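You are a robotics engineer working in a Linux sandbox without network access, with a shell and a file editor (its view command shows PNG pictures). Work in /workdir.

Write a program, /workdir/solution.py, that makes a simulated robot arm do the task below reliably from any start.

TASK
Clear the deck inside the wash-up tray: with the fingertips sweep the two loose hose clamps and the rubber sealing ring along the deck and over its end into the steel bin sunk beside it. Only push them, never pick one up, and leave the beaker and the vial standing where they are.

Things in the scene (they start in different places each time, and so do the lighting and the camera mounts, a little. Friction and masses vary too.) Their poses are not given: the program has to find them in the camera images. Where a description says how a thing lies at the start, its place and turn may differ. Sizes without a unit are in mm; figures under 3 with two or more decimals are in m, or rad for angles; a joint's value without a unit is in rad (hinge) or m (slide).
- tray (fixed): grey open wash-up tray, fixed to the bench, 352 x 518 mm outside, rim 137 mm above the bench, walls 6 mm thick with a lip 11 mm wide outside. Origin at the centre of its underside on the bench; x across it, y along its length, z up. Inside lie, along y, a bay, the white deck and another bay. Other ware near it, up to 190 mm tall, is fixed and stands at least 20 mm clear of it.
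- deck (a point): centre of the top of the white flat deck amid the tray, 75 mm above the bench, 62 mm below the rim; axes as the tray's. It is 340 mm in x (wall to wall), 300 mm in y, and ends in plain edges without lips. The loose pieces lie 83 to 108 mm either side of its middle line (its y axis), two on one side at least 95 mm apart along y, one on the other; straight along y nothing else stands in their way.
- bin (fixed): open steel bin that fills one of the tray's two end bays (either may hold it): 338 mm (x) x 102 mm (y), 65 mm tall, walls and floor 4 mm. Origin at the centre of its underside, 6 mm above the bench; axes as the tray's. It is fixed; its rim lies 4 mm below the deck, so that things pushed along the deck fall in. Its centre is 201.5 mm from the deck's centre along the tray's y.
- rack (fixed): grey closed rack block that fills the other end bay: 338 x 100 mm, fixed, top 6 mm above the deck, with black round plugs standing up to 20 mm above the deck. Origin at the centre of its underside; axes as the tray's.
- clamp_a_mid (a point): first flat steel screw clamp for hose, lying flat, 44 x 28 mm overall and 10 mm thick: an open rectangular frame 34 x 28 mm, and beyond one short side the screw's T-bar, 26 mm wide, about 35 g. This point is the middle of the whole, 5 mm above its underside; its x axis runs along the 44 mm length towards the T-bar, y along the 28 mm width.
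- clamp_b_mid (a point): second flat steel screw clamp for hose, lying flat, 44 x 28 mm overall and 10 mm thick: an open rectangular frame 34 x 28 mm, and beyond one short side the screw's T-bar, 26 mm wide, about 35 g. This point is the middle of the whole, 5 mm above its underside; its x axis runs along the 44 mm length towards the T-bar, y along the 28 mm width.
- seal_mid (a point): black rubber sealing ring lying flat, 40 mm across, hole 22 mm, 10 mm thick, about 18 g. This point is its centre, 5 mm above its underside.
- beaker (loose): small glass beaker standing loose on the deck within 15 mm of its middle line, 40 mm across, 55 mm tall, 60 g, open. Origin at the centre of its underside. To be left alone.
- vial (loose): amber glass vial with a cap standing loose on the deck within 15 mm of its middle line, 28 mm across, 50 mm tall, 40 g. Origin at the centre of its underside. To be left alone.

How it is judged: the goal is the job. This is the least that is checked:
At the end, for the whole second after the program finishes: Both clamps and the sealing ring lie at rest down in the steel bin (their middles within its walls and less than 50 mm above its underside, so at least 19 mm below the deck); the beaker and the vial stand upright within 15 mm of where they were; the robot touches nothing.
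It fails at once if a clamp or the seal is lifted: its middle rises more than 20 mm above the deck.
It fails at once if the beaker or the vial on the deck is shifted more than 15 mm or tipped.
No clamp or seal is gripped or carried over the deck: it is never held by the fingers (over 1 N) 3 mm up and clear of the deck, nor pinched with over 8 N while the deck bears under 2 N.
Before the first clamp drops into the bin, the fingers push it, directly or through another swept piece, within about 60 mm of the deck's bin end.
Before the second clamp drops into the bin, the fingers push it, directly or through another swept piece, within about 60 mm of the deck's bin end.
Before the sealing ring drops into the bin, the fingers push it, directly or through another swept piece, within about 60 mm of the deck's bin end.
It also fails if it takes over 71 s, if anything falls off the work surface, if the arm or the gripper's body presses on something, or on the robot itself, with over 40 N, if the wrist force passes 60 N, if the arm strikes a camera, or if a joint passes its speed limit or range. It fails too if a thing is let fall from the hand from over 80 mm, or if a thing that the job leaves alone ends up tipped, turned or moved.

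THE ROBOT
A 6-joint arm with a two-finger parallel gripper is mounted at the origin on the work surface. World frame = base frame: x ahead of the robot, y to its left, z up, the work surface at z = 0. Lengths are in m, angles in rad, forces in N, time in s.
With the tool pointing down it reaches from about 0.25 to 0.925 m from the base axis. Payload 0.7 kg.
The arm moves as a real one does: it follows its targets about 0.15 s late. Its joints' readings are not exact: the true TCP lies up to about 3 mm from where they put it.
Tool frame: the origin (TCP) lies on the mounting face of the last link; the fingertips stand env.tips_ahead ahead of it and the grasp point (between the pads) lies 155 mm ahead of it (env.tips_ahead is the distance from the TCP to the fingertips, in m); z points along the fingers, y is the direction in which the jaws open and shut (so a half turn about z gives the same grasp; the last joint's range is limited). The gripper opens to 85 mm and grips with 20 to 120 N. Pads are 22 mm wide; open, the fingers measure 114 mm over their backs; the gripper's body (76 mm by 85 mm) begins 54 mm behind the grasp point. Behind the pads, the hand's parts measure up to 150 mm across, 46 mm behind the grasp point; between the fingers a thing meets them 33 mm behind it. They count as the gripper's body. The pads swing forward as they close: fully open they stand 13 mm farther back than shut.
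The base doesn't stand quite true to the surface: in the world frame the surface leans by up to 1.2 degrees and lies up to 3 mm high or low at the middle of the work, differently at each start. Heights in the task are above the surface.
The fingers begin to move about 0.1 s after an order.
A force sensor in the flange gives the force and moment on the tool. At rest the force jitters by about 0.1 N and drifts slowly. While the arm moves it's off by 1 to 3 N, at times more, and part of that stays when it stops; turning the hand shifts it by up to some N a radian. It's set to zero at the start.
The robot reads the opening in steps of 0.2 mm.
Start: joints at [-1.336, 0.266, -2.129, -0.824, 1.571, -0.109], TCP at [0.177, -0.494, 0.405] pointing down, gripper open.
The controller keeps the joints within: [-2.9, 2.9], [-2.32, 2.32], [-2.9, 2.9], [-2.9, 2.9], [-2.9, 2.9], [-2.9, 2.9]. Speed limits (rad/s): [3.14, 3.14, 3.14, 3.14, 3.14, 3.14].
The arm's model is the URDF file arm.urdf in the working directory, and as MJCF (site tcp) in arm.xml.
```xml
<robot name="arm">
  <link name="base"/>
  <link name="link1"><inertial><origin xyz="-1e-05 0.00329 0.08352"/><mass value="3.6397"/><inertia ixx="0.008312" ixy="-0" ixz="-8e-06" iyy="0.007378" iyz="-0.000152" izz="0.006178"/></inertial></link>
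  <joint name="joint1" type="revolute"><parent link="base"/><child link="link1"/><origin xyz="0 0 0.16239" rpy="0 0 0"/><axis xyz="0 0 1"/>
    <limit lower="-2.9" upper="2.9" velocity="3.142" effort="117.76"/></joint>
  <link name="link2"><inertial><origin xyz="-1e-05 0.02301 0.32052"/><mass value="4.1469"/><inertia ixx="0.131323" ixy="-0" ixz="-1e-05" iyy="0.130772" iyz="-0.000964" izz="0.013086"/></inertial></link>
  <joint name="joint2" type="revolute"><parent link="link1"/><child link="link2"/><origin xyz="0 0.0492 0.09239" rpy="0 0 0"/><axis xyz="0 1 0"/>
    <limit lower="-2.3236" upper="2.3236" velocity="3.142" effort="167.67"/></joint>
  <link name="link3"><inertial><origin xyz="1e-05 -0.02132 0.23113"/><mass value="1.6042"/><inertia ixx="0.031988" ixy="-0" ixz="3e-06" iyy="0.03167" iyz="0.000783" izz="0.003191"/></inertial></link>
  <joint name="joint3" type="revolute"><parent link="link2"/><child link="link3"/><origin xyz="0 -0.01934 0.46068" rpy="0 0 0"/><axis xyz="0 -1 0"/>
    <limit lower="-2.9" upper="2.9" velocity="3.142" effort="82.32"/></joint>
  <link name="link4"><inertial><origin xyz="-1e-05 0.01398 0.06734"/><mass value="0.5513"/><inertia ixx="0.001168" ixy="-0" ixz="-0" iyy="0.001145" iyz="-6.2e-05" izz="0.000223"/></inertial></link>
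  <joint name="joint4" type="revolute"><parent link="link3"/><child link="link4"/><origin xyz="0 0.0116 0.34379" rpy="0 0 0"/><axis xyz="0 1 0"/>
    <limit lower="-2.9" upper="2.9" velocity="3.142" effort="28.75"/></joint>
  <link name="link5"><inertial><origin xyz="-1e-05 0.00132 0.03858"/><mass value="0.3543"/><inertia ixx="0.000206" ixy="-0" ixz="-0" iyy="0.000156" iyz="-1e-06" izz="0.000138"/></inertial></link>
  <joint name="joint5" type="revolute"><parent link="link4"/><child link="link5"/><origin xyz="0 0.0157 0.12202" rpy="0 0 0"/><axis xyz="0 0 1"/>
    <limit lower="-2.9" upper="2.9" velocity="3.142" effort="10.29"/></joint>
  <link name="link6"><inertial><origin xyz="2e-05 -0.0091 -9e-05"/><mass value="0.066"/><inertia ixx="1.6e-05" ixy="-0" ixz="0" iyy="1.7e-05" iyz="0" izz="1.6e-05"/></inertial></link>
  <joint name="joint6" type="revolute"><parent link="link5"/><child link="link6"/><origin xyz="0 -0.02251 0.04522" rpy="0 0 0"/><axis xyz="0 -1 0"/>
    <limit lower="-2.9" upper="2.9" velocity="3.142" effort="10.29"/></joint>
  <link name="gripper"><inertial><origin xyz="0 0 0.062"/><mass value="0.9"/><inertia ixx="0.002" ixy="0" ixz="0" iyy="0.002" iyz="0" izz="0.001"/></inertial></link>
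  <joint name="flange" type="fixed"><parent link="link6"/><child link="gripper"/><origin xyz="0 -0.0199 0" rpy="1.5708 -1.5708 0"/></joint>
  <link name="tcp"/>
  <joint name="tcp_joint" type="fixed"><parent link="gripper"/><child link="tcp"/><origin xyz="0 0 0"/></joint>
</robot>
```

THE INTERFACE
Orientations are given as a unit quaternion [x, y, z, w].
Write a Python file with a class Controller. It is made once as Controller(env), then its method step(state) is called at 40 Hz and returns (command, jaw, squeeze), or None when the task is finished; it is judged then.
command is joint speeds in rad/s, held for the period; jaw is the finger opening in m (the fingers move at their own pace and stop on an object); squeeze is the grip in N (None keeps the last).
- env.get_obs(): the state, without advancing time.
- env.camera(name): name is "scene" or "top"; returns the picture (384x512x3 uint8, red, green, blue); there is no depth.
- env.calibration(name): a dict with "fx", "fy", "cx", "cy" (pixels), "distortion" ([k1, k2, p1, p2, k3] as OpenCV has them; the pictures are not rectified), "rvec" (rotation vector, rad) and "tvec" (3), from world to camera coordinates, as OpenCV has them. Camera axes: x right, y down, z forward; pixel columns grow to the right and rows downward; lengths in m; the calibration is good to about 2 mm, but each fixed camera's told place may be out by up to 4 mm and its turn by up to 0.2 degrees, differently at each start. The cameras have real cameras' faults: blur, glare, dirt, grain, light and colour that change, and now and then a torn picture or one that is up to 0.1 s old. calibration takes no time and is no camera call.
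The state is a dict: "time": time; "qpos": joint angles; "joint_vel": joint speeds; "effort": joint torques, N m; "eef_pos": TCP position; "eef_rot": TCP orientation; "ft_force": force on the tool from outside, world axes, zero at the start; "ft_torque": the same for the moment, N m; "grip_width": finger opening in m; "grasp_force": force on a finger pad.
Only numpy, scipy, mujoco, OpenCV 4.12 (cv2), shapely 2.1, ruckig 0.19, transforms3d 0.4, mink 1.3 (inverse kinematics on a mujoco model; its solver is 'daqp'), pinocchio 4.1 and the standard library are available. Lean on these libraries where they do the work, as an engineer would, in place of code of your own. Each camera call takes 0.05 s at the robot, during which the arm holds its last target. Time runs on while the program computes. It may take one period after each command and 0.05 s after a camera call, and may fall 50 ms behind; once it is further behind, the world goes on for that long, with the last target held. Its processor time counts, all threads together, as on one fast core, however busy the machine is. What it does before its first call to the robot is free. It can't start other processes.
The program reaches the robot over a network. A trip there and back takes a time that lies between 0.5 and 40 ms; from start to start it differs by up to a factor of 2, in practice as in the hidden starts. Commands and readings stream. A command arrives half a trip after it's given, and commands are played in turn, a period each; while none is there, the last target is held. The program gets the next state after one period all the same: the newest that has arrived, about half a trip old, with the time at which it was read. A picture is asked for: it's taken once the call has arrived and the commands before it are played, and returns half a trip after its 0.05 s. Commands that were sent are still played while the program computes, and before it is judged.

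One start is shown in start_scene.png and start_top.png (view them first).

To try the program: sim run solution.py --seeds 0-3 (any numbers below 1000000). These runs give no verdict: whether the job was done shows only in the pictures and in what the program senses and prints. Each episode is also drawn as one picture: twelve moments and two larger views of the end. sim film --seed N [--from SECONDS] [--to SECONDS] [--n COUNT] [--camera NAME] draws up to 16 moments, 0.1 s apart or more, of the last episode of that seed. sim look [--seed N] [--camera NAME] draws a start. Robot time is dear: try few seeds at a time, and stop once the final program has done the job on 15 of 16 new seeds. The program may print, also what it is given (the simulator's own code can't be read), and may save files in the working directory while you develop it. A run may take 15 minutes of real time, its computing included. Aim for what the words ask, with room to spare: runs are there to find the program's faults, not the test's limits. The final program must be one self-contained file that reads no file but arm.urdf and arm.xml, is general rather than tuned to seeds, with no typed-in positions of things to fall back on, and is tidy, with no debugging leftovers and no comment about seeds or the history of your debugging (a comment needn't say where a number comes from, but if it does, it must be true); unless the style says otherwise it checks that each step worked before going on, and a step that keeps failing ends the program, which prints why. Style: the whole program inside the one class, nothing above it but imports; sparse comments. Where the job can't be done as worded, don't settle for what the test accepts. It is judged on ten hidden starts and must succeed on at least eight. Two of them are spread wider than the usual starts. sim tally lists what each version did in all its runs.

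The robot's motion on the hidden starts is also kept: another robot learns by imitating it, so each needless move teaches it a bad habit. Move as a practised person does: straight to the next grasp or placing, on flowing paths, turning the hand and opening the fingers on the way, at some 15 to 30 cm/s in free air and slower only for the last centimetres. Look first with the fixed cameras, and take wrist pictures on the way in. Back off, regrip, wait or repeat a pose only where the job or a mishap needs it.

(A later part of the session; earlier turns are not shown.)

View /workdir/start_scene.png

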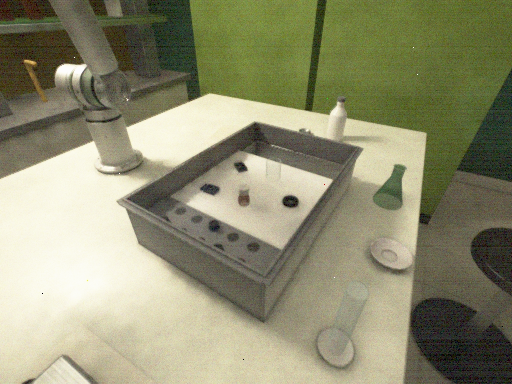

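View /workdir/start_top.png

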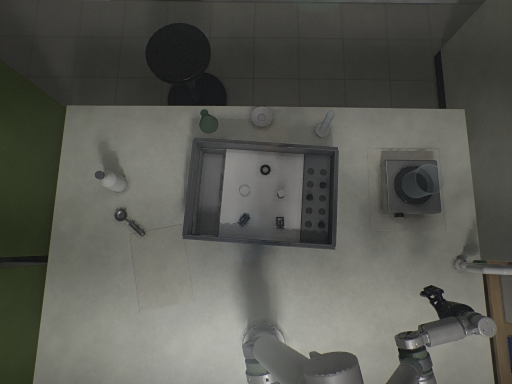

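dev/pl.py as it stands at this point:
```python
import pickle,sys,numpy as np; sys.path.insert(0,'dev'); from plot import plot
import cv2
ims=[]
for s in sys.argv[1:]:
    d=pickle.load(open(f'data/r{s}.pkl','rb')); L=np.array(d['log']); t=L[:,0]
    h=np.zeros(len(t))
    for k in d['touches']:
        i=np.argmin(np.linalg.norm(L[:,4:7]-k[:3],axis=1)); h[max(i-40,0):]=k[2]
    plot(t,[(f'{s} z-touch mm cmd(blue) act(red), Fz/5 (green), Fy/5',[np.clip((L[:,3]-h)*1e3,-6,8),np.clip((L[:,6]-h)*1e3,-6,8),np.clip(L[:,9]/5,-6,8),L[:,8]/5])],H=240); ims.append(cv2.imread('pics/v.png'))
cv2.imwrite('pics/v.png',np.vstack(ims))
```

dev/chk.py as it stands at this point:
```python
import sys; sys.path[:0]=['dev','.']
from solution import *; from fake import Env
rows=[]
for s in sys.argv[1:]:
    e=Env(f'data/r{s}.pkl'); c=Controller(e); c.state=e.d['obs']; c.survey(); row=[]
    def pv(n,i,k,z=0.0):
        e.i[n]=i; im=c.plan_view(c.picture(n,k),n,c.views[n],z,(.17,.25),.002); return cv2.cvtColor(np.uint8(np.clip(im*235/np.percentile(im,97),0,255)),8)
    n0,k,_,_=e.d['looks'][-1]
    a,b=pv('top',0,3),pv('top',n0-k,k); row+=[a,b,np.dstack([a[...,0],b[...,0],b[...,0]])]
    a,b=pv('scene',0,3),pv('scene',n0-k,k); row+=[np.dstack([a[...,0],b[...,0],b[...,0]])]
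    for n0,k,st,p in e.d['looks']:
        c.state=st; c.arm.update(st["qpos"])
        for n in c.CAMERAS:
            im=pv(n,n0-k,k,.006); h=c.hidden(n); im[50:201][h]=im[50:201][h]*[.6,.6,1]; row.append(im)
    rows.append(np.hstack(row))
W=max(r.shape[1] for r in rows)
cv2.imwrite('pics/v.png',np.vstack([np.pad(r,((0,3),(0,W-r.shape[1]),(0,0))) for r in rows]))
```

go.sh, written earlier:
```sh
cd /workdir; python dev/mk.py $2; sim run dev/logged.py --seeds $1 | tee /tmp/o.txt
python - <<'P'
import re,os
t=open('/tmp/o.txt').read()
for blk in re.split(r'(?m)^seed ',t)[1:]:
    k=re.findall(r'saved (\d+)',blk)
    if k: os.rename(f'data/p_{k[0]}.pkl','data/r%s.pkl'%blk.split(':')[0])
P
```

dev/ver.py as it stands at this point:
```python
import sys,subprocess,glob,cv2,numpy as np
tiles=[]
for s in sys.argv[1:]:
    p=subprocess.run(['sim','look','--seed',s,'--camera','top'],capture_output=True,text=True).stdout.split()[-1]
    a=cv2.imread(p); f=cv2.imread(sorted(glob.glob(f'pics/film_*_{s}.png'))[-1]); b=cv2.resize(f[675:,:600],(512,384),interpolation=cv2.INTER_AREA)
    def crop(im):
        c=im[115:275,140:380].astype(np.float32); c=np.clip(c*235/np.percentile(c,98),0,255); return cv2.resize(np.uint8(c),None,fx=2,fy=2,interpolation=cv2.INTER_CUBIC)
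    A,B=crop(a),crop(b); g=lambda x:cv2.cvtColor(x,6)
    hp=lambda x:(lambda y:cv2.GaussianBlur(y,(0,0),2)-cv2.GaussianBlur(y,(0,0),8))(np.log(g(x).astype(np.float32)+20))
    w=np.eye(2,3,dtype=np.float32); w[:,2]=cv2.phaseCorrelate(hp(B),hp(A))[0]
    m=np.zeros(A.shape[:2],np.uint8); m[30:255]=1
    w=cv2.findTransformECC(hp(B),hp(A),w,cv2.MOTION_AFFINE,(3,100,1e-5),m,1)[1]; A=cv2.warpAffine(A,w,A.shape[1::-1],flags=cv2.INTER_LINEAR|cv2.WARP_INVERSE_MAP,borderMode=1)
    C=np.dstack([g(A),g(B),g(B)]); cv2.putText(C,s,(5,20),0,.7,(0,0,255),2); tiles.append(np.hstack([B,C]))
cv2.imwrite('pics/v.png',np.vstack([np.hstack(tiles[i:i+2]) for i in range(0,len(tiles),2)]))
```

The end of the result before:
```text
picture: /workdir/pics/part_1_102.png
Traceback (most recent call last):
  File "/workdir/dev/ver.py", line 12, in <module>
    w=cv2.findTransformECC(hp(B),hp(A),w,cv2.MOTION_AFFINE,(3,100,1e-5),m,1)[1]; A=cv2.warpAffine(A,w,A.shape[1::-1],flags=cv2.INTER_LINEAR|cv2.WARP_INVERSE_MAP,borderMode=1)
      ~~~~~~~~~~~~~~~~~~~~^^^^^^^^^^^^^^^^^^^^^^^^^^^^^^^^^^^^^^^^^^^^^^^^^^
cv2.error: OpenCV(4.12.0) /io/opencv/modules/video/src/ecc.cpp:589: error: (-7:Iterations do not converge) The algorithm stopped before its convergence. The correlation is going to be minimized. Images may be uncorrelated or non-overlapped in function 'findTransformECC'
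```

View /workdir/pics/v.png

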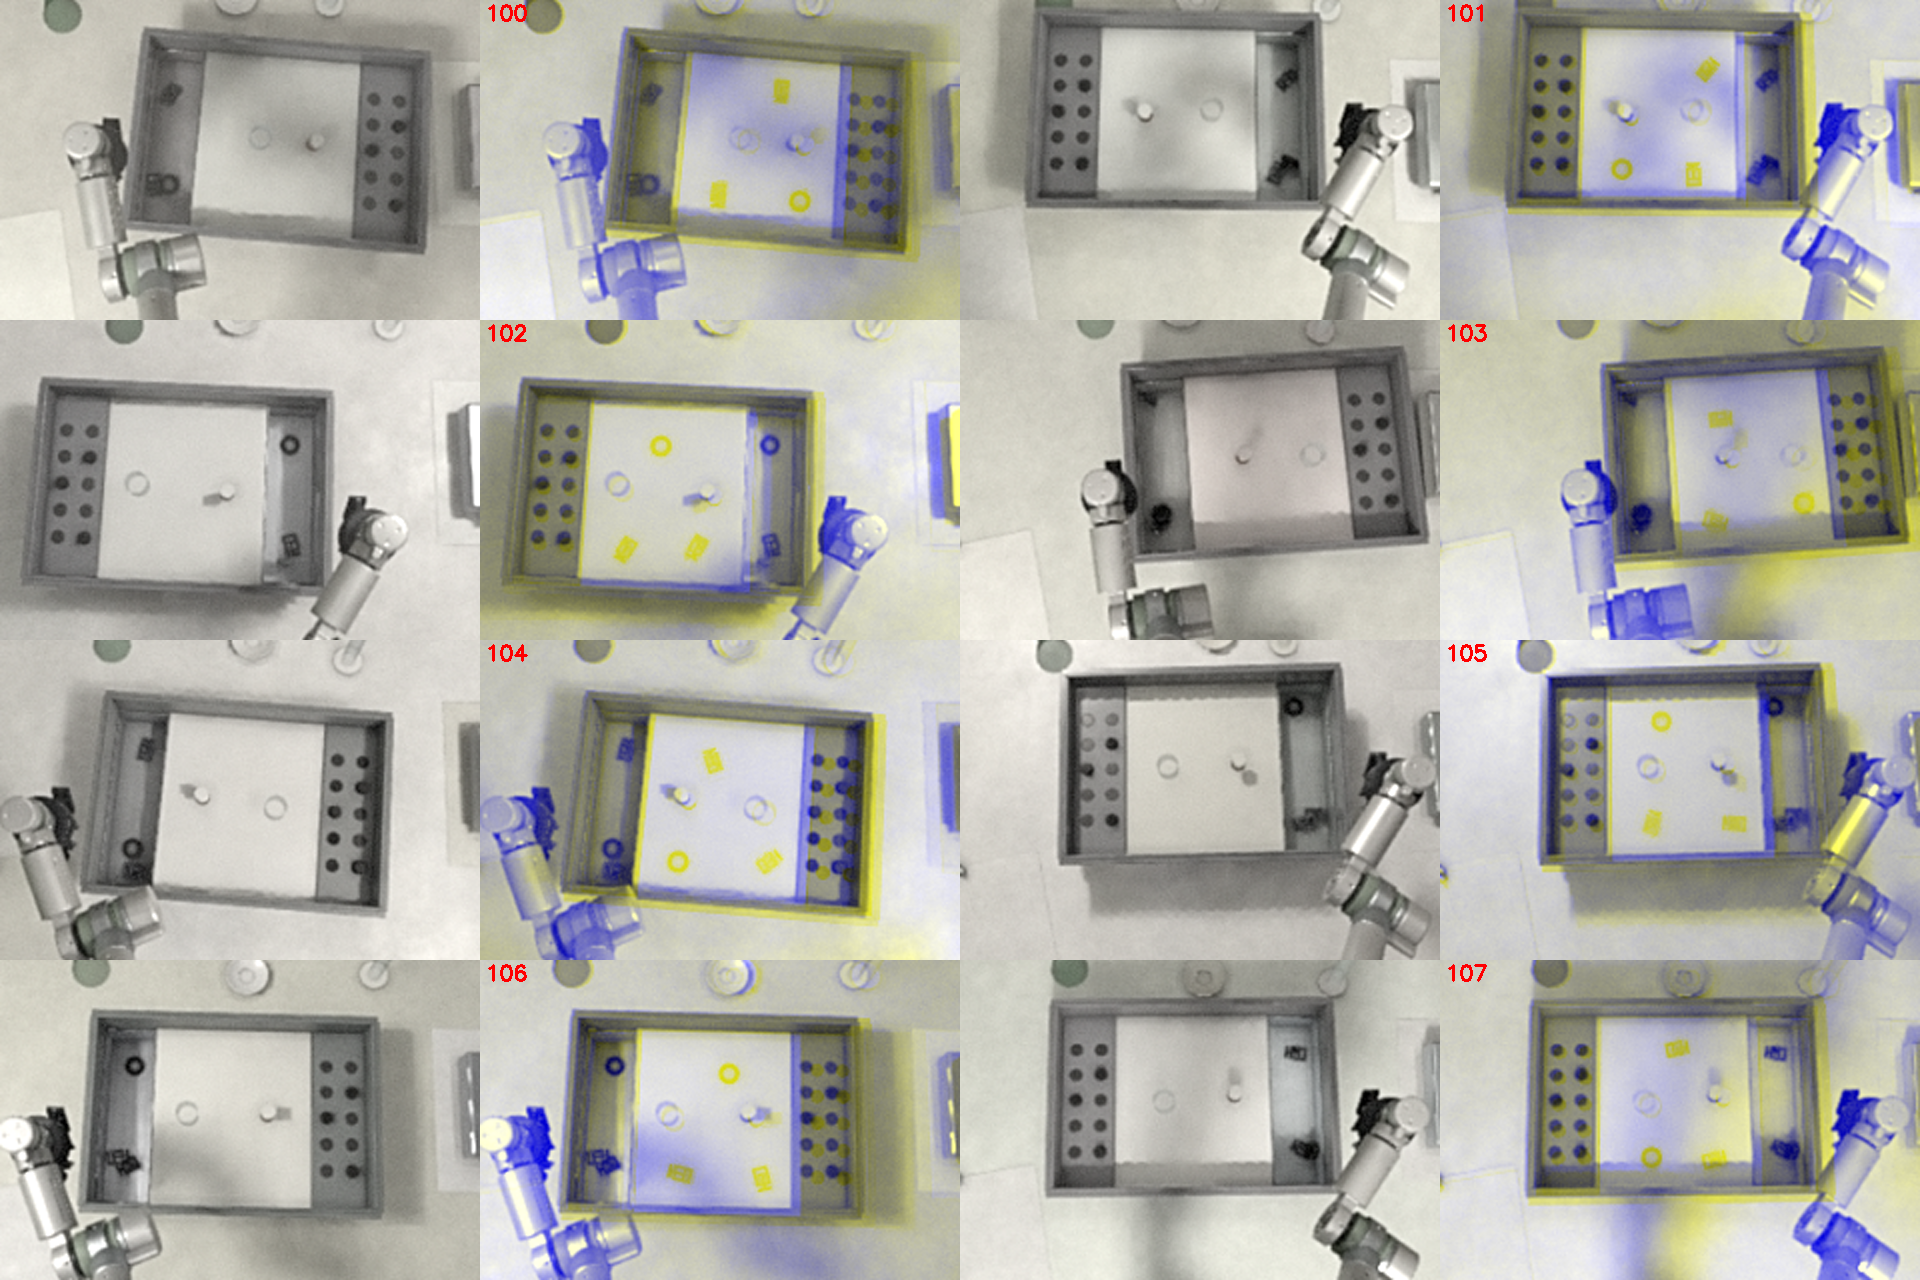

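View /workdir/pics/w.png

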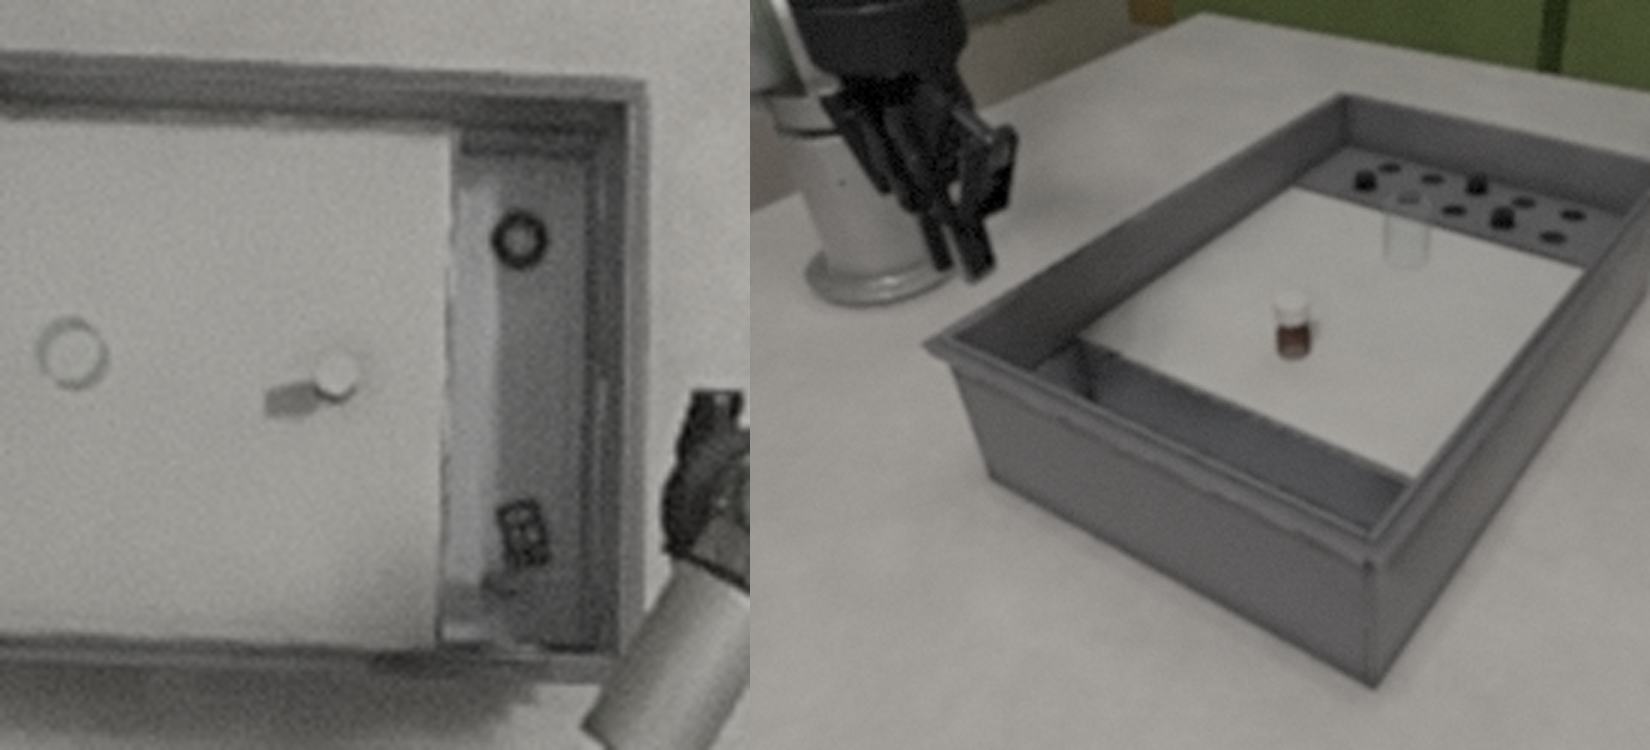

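```bash
cd /workdir; python - <<'E'
s=open('dev/ver.py').read()
s=s.replace("w[:,2]=cv2.phaseCorrelate(hp(B),hp(A))[0]","w[:,2]=np.array(cv2.minMaxLoc(cv2.matchTemplate(hp(A),hp(B)[20:-20,20:-20],cv2.TM_CCORR))[3])-20")
open('dev/ver.py','w').write(s)
import cv2,numpy as np
f=cv2.imread('pics/film_34_102.png'); c=f[675+250:675+300,305:365].astype(float); c=np.clip((c-40)*2.6,0,255)
a=cv2.resize(np.uint8(c),None,fx=12,fy=12,interpolation=2)
p=cv2.imread('pics/part_1_102.png'); print(p.shape); H,W=p.shape[0]//4,p.shape[1]//4
t=[cv2.resize(np.uint8(np.clip((p[r*H+100:r*H+150,k*W+140:k*W+190].astype(float)-30)*2,0,255)),(300,300),interpolation=2) for r,k in((0,3),(1,1),(1,3),(3,1),(3,2),(3,3))]
cv2.imwrite('pics/w.png',np.hstack([a,np.vstack([np.hstack(t[:3]),np.hstack(t[3:])])]))
E
python dev/ver.py 100 101 102 103 104 105 106 107; cp pics/v.png pics/v1.png; sim run solution.py --seeds 108-115 | grep -v drawn; python dev/ver.py 108 109 110 111 112 113 114 115
```

View /workdir/pics/w.png

View /workdir/pics/v1.png

View /workdir/pics/v.png

```text
(900, 1200, 3)
seed 108: ran (18.28 s, 0.21 s of it while the program computed)
  peaks (forces smoothed over 0.04 s; joint_speed as a share of its limit): {'wrist_N': 16.58, 'joint_speed': 0.34}
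  printed:
    The deck is clear.
seed 109: ran (18.39 s, 0.23 s of it while the program computed)
  peaks (forces smoothed over 0.04 s; joint_speed as a share of its limit): {'wrist_N': 17.18, 'joint_speed': 0.31}
  printed:
    The deck is clear.
seed 110: ran (18.62 s, 0.18 s of it while the program computed)
  peaks (forces smoothed over 0.04 s; joint_speed as a share of its limit): {'wrist_N': 17.9, 'joint_speed': 0.32}
  printed:
    The deck is clear.
seed 111: ran (18.52 s, 0.22 s of it while the program computed)
  peaks (forces smoothed over 0.04 s; joint_speed as a share of its limit): {'wrist_N': 16.6, 'joint_speed': 0.28}
  printed:
    The deck is clear.
seed 112: ran (18.99 s, 0.22 s of it while the program computed)
  peaks (forces smoothed over 0.04 s; joint_speed as a share of its limit): {'wrist_N': 15.9, 'joint_speed': 0.31}
  printed:
    The deck is clear.
seed 113: ran (24.9 s, 0.22 s of it while the program computed)
  peaks (forces smoothed over 0.04 s; joint_speed as a share of its limit): {'wrist_N': 17.46, 'joint_speed': 0.61}
  printed:
    The deck is clear.
seed 114: ran (19.17 s, 0.2 s of it while the program computed)
  peaks (forces smoothed over 0.04 s; joint_speed as a share of its limit): {'wrist_N': 18.77, 'joint_speed': 0.3}
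  printed:
    The deck is clear.
seed 115: ran (24.84 s, 0.18 s of it while the program computed)
  peaks (forces smoothed over 0.04 s; joint_speed as a share of its limit): {'wrist_N': 17.3, 'joint_speed': 0.62}
  printed:
    The deck is clear.
8 run
```

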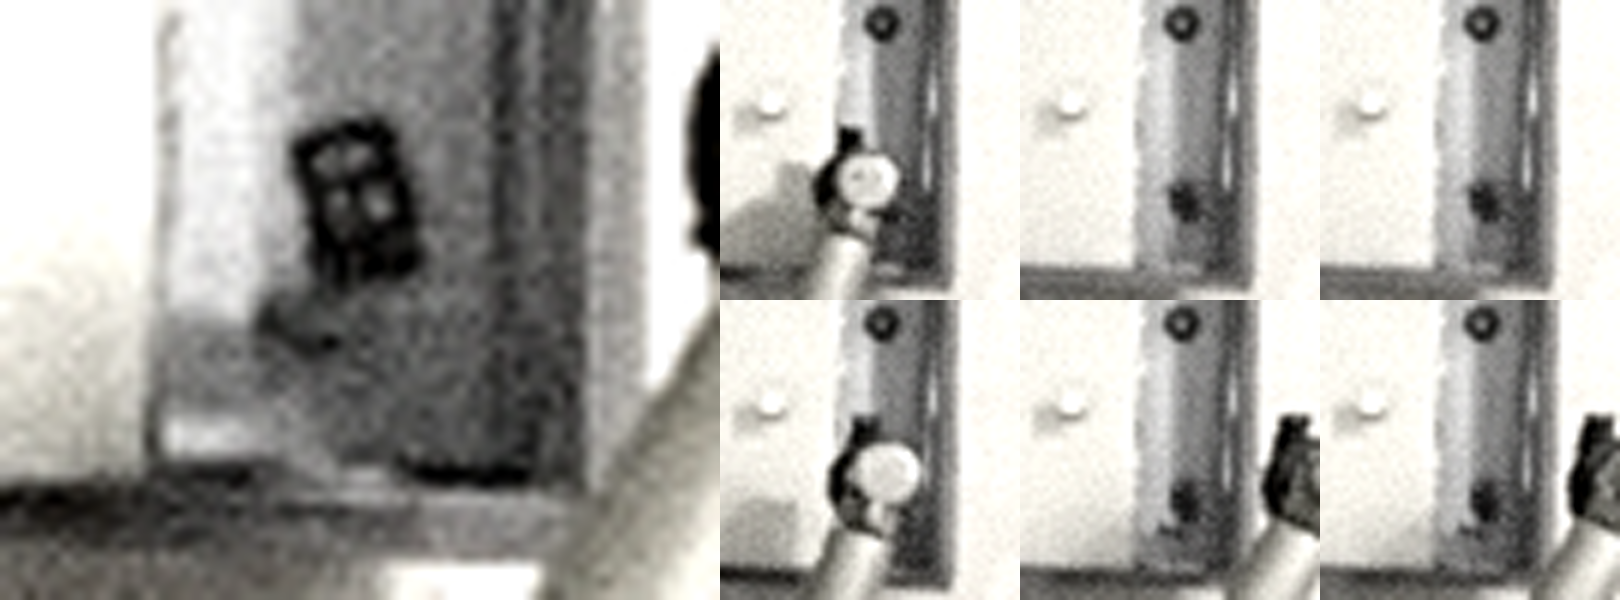

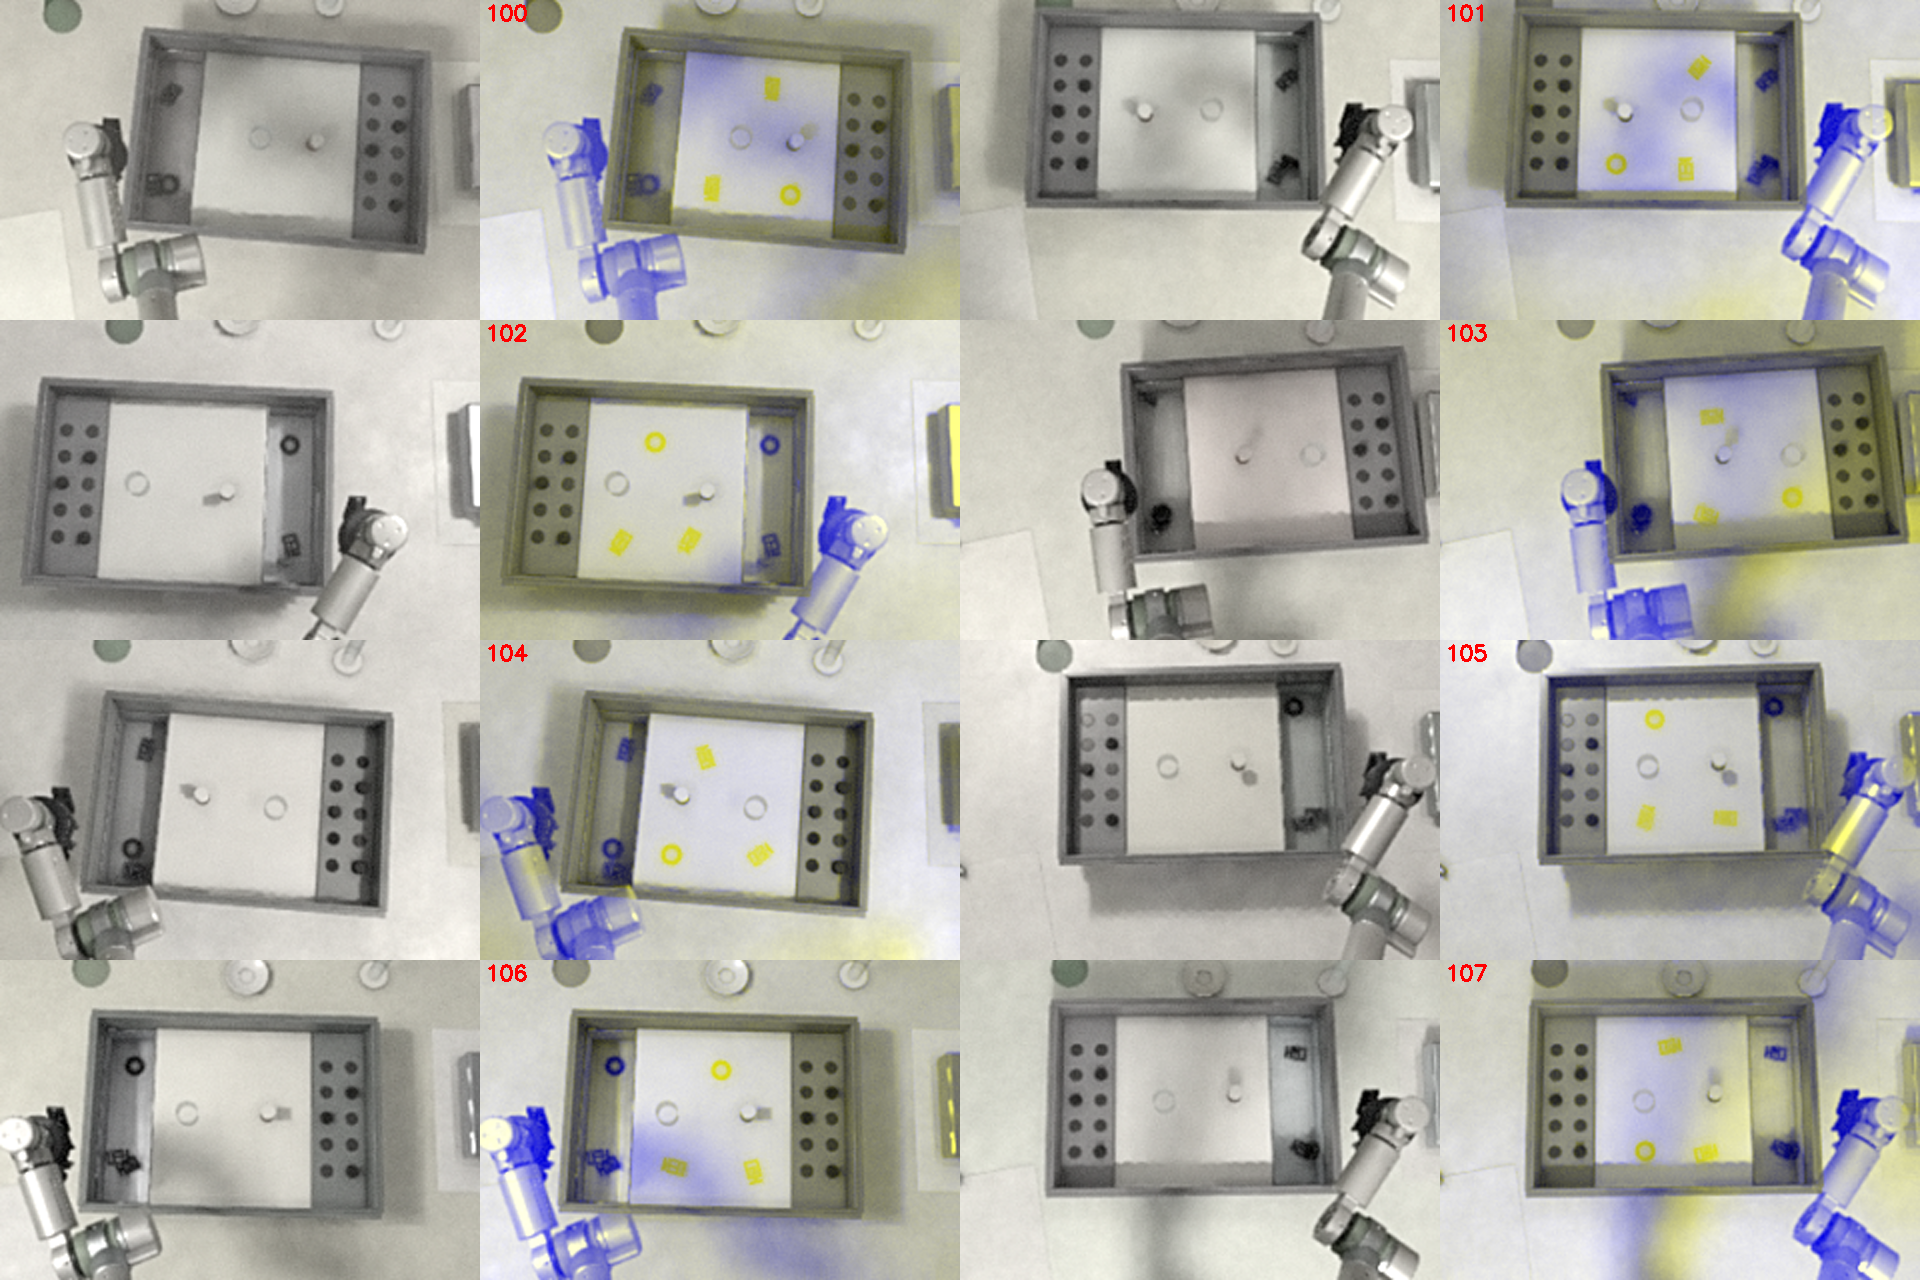

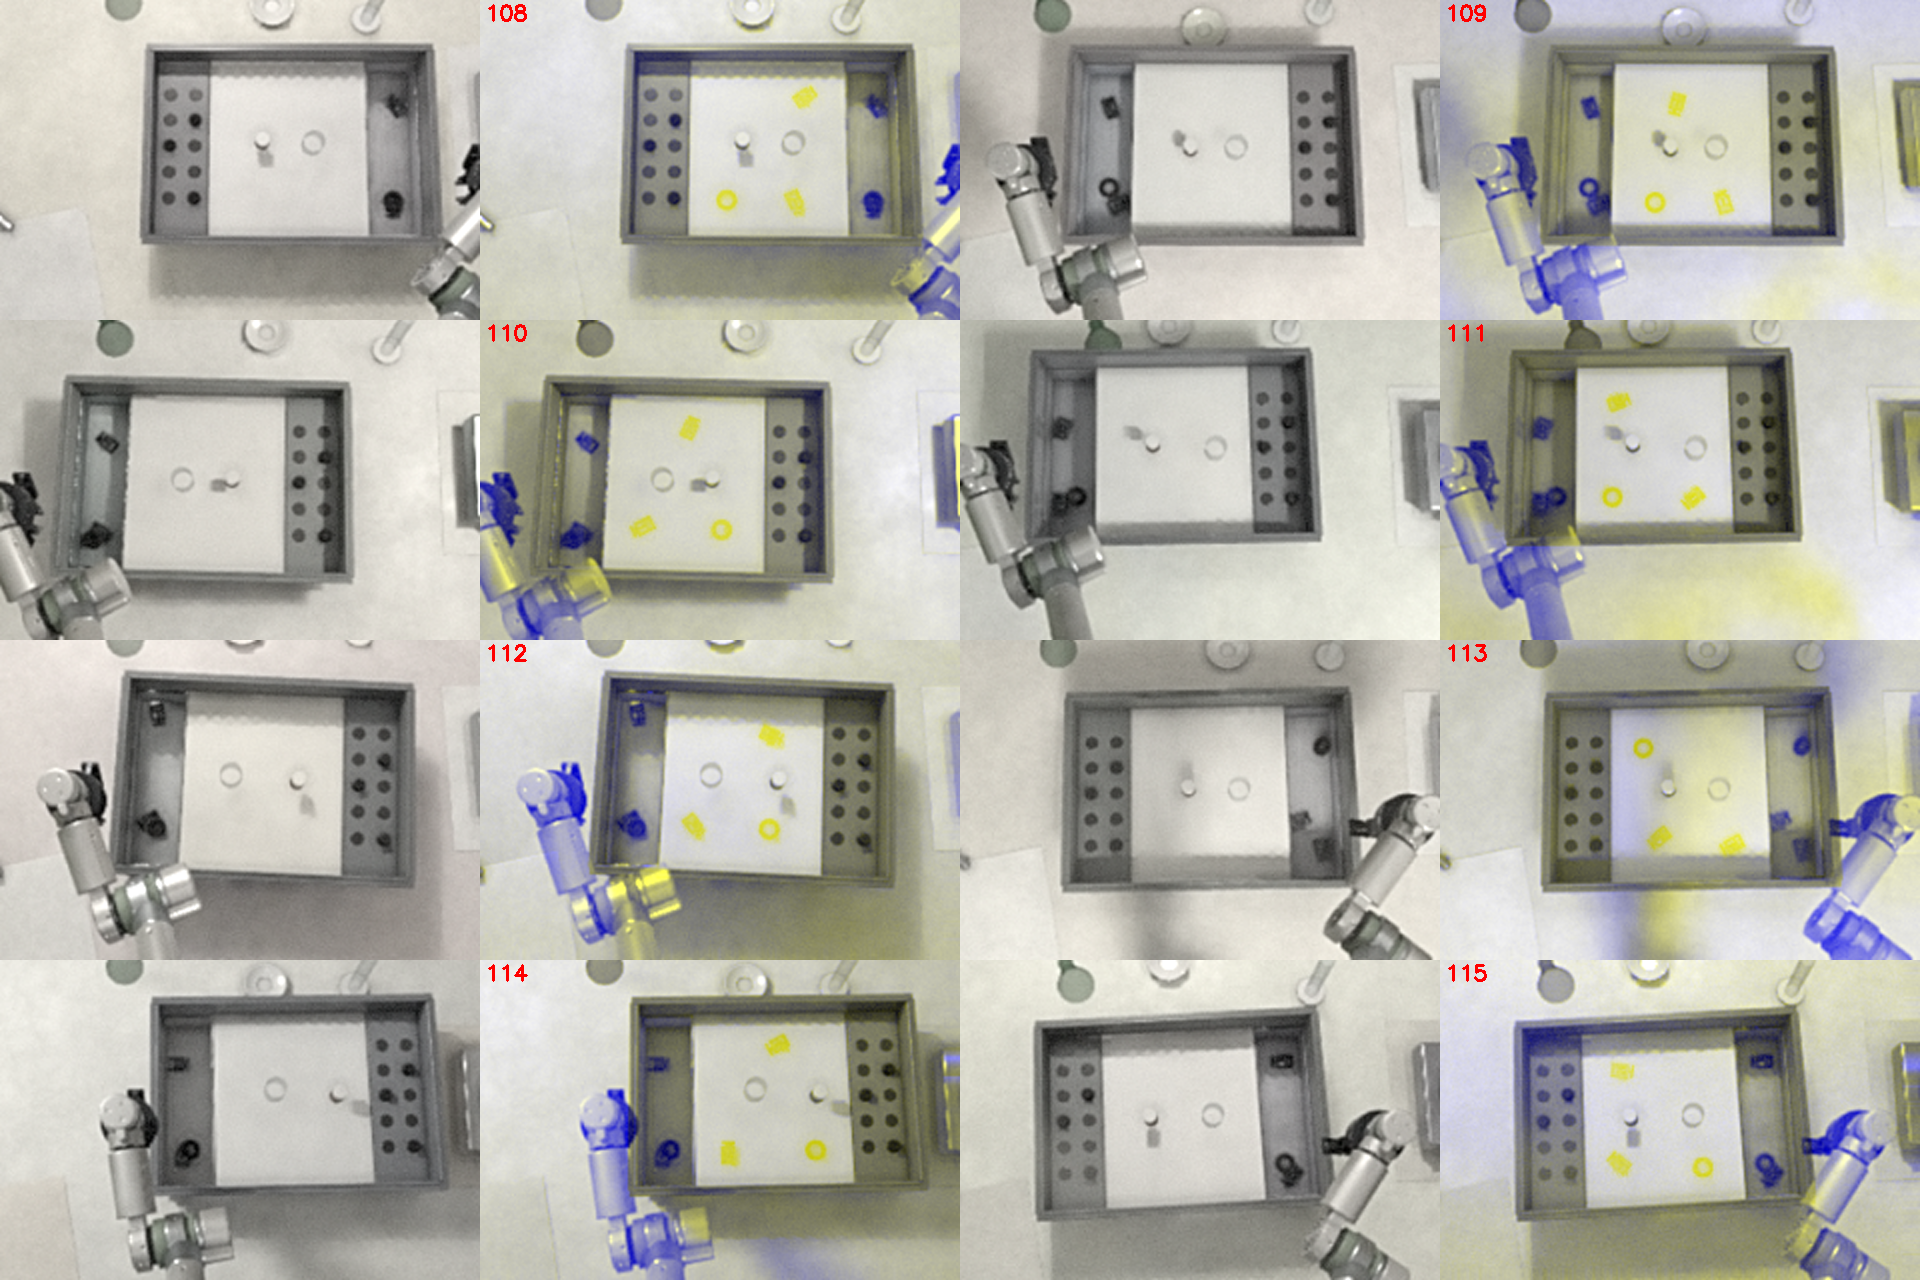

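```bash
cd /workdir; bash dev/go.sh 113 | grep -v drawn; bash dev/go.sh 115 | grep -v drawn; python dev/pl.py 113 115; cp pics/v.png pics/w.png;  python dev/chk.py 113 115; sim film --seed 115 --from 13 --to 16 --n 16 --camera top
```

View /workdir/pics/v.png

View /workdir/pics/w.png

```text
seed 113: ran (24.91 s, 0.2 s of it while the program computed)
  peaks (forces smoothed over 0.04 s; joint_speed as a share of its limit): {'wrist_N': 17.49, 'joint_speed': 0.61}
  printed:
    deck [544.4 -11.7  76.7] yaw -179.1 tilt [ 0.33 -0.11] pieces [[-88.0, -86.0], [105.0, 79.0], [87.0, -57.0]]
    t 7.7 look [[103.0, 81.0]]
    t 11.7 look [[88.0, -58.0]]
    t 17.8 look [[56.0, 100.0]]
    t 23.2 look []
    The deck is clear.
    touches [[-88.3, -130.9, -0.4], [104.7, 29.1, -0.5], [88.0, -107.0, 0.1], [60.0, 50.2, -1.0]] saved 238173
1 run
seed 115: ran (24.84 s, 0.18 s of it while the program computed)
  peaks (forces smoothed over 0.04 s; joint_speed as a share of its limit): {'wrist_N': 17.3, 'joint_speed': 0.62}
  printed:
    deck [556.2   9.6  73.9] yaw -177.5 tilt [0.23 0.47] pieces [[87.0, -84.0], [103.0, 73.0], [-93.0, -72.0]]
    t 7.7 look [[105.0, 73.0], [82.0, -88.0]]
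    t 11.6 look [[87.0, -84.0]]
    t 18.0 look [[133.0, 118.0]]
    t 23.2 look []
    The deck is clear.
    touches [[-92.5, -122.3, -1.6], [103.5, 23.0, -0.4], [88.0, -130.2, -0.2], [132.9, 67.8, -0.5]] saved 45732
1 run
picture: /workdir/pics/part_2_115.png
```

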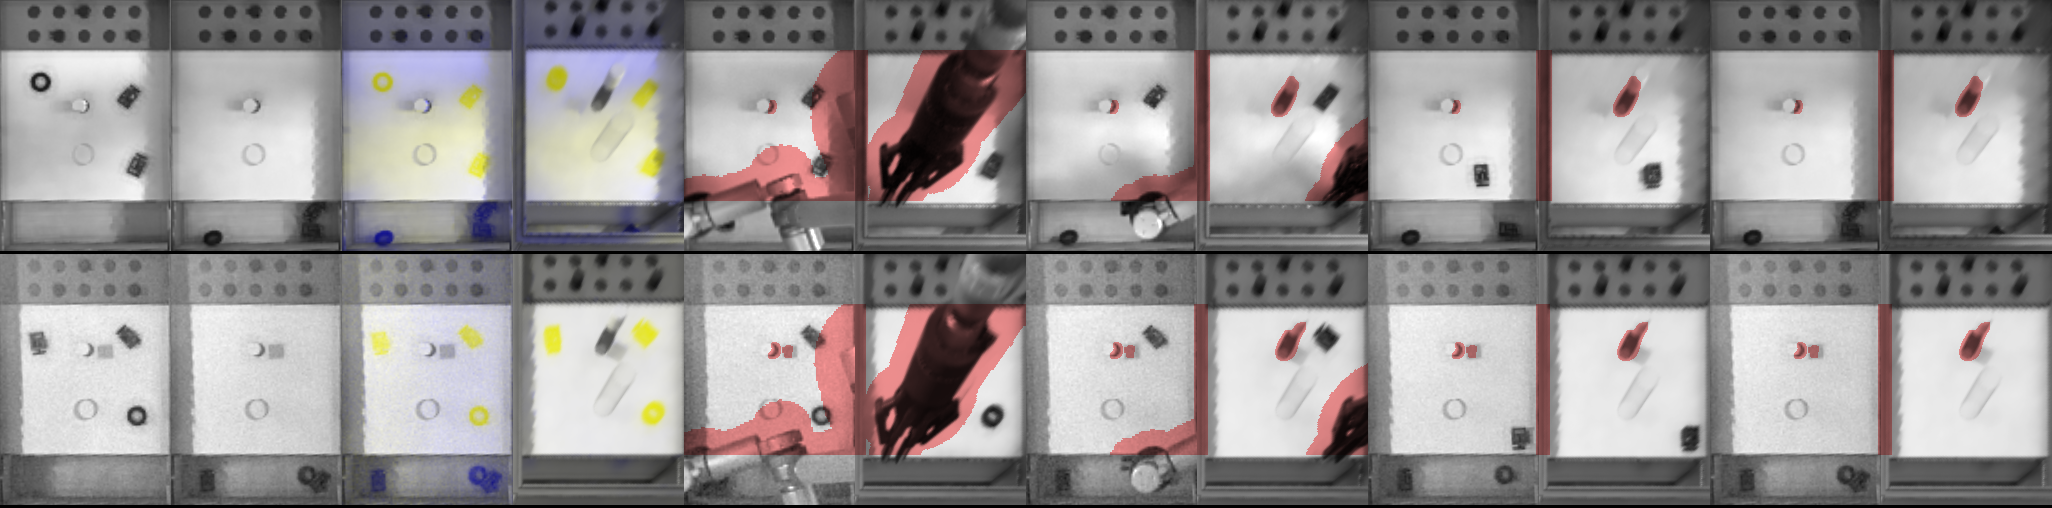

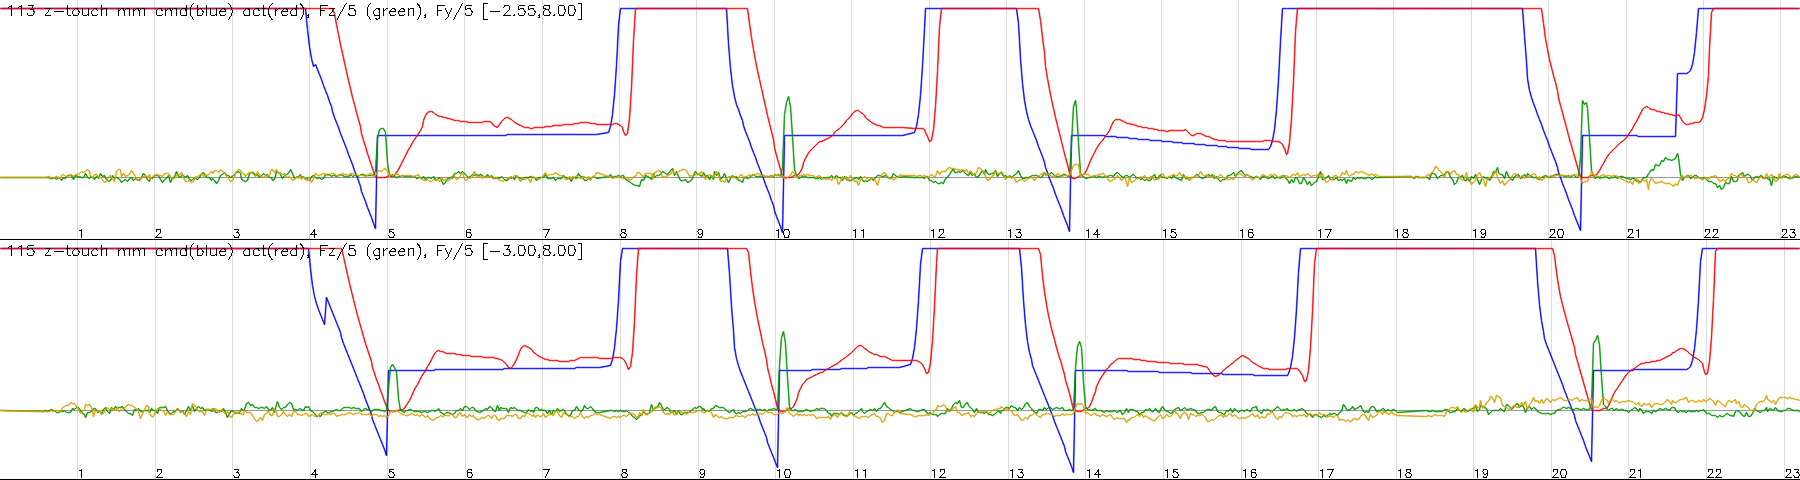

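```bash
cd /workdir; cat > dev/flm.py <<'E'
import subprocess,sys,cv2,numpy as np
out=[]
for s,a,b in(('113',14.2,15.7),('115',14.4,16.2)):
    p=subprocess.run(f'sim film --seed {s} --from {a} --to {b} --n 16 --camera scene'.split(),capture_output=True,text=True).stdout.split()[-1]
    im=cv2.imread(p); H,W=im.shape[0]//4,im.shape[1]//4; print(im.shape)
    t=[cv2.resize(np.uint8(np.clip(im[r*H+80:r*H+135,k*W+100:k*W+155]*1.4,0,255)),(240,240),interpolation=2) for r in range(4) for k in range(4)]
    out+=[np.hstack(t[:8]),np.hstack(t[8:])]
cv2.imwrite('pics/v.png',np.vstack(out))
E
python dev/flm.py; sim film --seed 115 --from 15.0 --to 15.6 --n 2 --camera scene; python -c "
import cv2,glob;print([(f,cv2.imread(f).shape) for f in sorted(glob.glob('pics/part*'))])"
```

View /workdir/pics/v.png

```text
(900, 1200, 3)
(900, 1200, 3)
picture: /workdir/pics/part_5_115.png
[('pics/part_0_1.png', (675, 1200, 3)), ('pics/part_1_102.png', (900, 1200, 3)), ('pics/part_2_115.png', (900, 1200, 3)), ('pics/part_3_113.png', (900, 1200, 3)), ('pics/part_4_115.png', (900, 1200, 3)), ('pics/part_5_115.png', (450, 1200, 3))]
```

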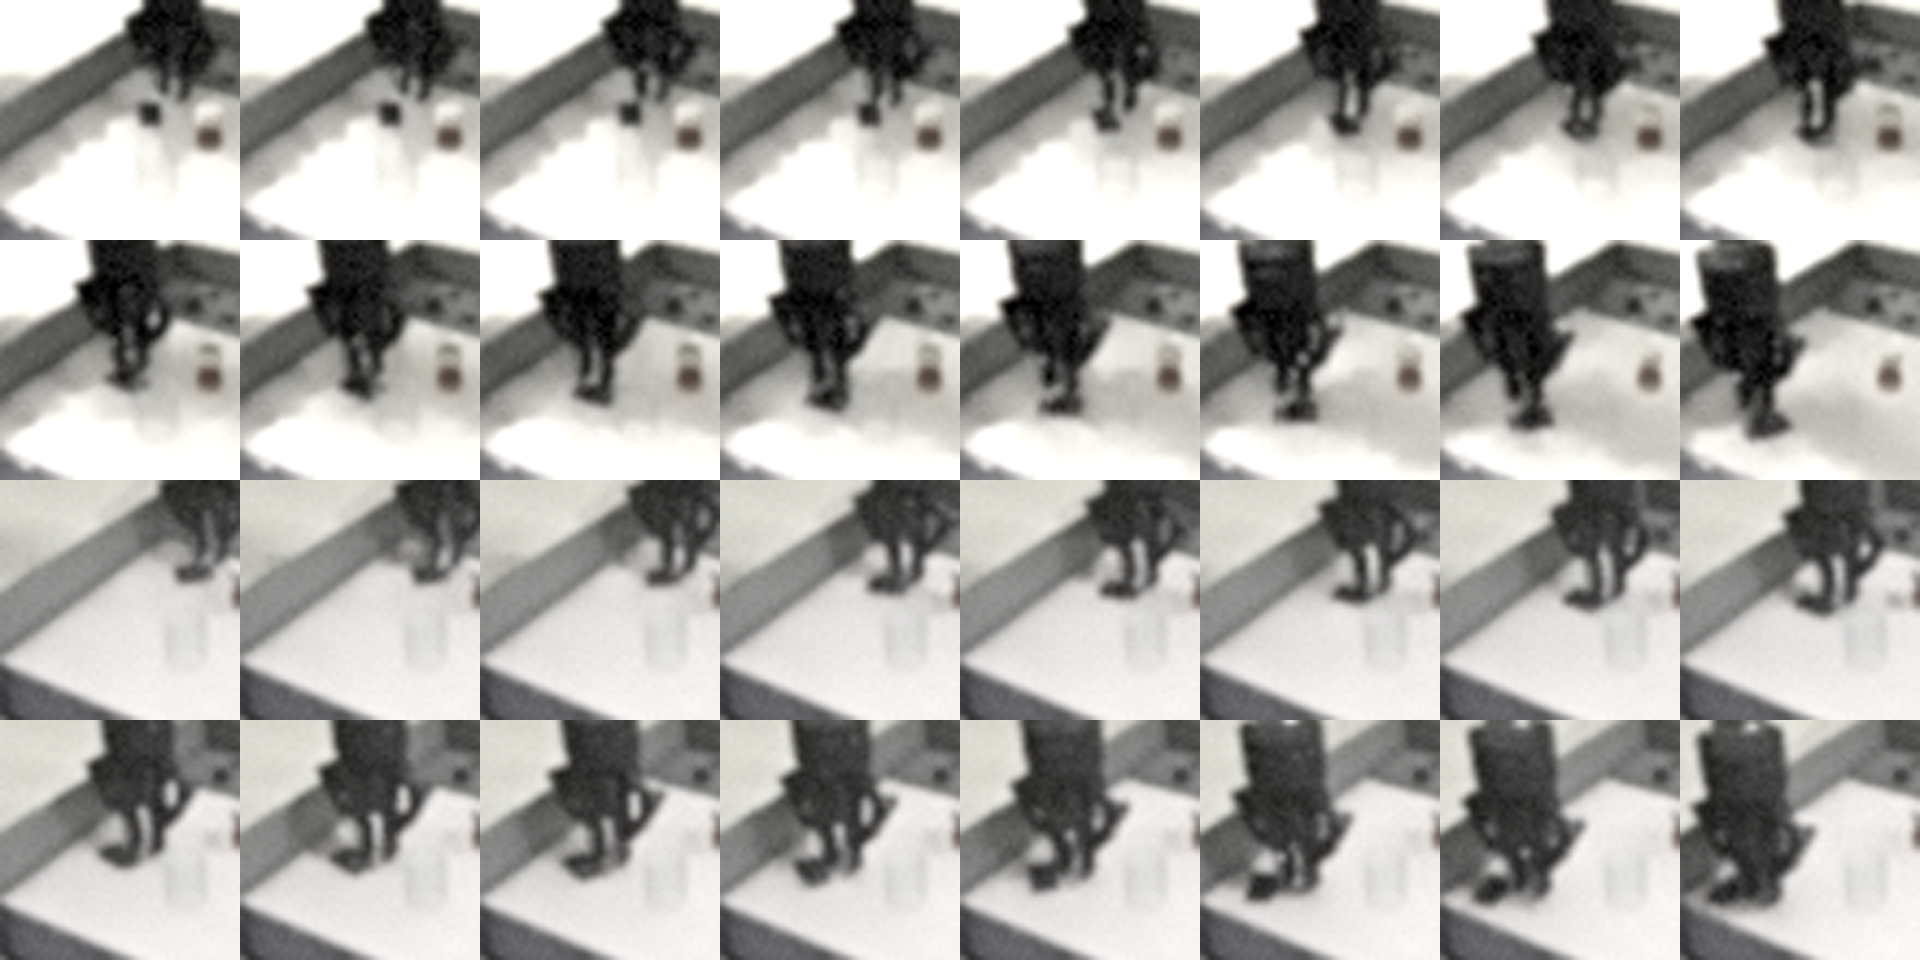

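```bash
cd /workdir; cat > dev/push2.py <<'E'
import mujoco,numpy as np,sys
from multiprocessing import Pool
def run(a):
    gap,off,yaw,seed=a; r=np.random.default_rng(seed)
    mu=r.uniform(.25,.6); mf=r.uniform(.3,1.1); h=r.uniform(.0015,.004); th=r.uniform(.003,.004); yaw=np.radians(yaw+r.uniform(-7,7)); tb=r.choice([.002,.003,.005])
    g=''.join(f'<geom type="box" pos="{p}" size="{s}" mass="{m}"/>' for p,s,m in[('-.005 .012 0','.017 .002 .005',.008),('-.005 -.012 0','.017 .002 .005',.008),('-.02 0 0','.002 .012 .005',.006),('.01 0 0','.002 .012 .005',.006),('.016 0 0','.005 .002 .002',.003),('.02 0 0',f'.002 .013 {tb}',.004)])
    f=''.join(f'<geom type="box" pos="{s*(gap/2+th)} 0 .02" size="{th} .011 .02" friction="{mf}" priority="1"/>' for s in(-1,1))
    m=mujoco.MjModel.from_xml_string(f'''<mujoco><compiler angle="radian"/><option timestep=".002" cone="elliptic" impratio="{r.choice([1,10])}" integrator="implicitfast"/><default><geom friction="{mu}" solref=".006 1"/></default><worldbody><geom type="plane" size="1 1 1"/>
    <body pos="0 0 .005" euler="0 0 {yaw}"><freejoint/>{g}</body><body pos="{off} -.05 {h}"><joint type="slide" axis="0 1 0" armature="5"/><joint type="slide" axis="1 0 0" armature="5"/>{f}</body></worldbody></mujoco>''')
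    d=mujoco.MjData(m); v=r.uniform(-.04,.04)
    while d.qpos[7]<.28:
        d.qvel[6]=min(.13,d.time*.6); d.qvel[7]=v*d.qvel[6]; mujoco.mj_step(m,d)
    return not(d.qpos[1]>d.qpos[7]-.05+.005)
if __name__=='__main__':
  offs=np.arange(-12,13,3); yaws=np.arange(-90,91,15); N=8; R={}
  with Pool(4) as p:
    for gap in(.020,.024):
        A=np.array(p.map(run,[(gap,o*1e-3,y,s+100*i+7000*k) for k,y in enumerate(yaws) for i,o in enumerate(offs) for s in range(N)],20)).reshape(len(yaws),len(offs),N).sum(2)
        print('gap',gap,'offs',offs)
        for y,a in zip(yaws,A): print('%4d'%y,' '.join('%2s'%(x or '.') for x in a))
E
time python dev/push2.py
```

```text
gap 0.02 offs [-12  -9  -6  -3   0   3   6   9  12]
 -90  .  .  .  .  .  .  .  .  .
 -75  1  .  .  .  .  .  .  .  .
 -60  2  .  .  .  .  .  .  .  .
 -45  2  .  .  .  .  .  .  .  2
 -30  .  .  .  .  .  .  .  .  .
 -15  .  .  .  .  .  .  .  .  .
   0  .  .  .  .  .  .  .  .  .
  15  .  .  .  .  .  .  .  .  .
  30  2  .  .  .  .  .  .  .  .
  45  .  .  .  .  .  .  .  .  2
  60  .  .  .  .  .  .  .  .  2
  75  .  .  .  .  .  .  .  .  3
  90  .  .  .  .  .  .  .  .  .
gap 0.024 offs [-12  -9  -6  -3   0   3   6   9  12]
 -90  .  .  .  .  .  .  .  .  .
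 -75  .  .  .  .  .  .  .  .  .
 -60  2  .  .  .  .  .  .  .  .
 -45  .  .  .  .  .  .  .  .  1
 -30  .  .  .  .  .  .  .  .  .
 -15  .  .  .  .  .  .  .  .  .
   0  .  .  .  .  .  .  .  .  .
  15  .  .  .  .  .  .  .  .  .
  30  .  .  .  .  .  .  .  .  .
  45  .  .  .  .  .  .  .  .  .
  60  .  .  .  .  .  .  .  .  1
  75  .  .  .  .  .  .  .  .  .
  90  .  .  .  .  .  .  .  .  .

real	0m14.111s
user	0m54.195s
sys	0m0.212s
```

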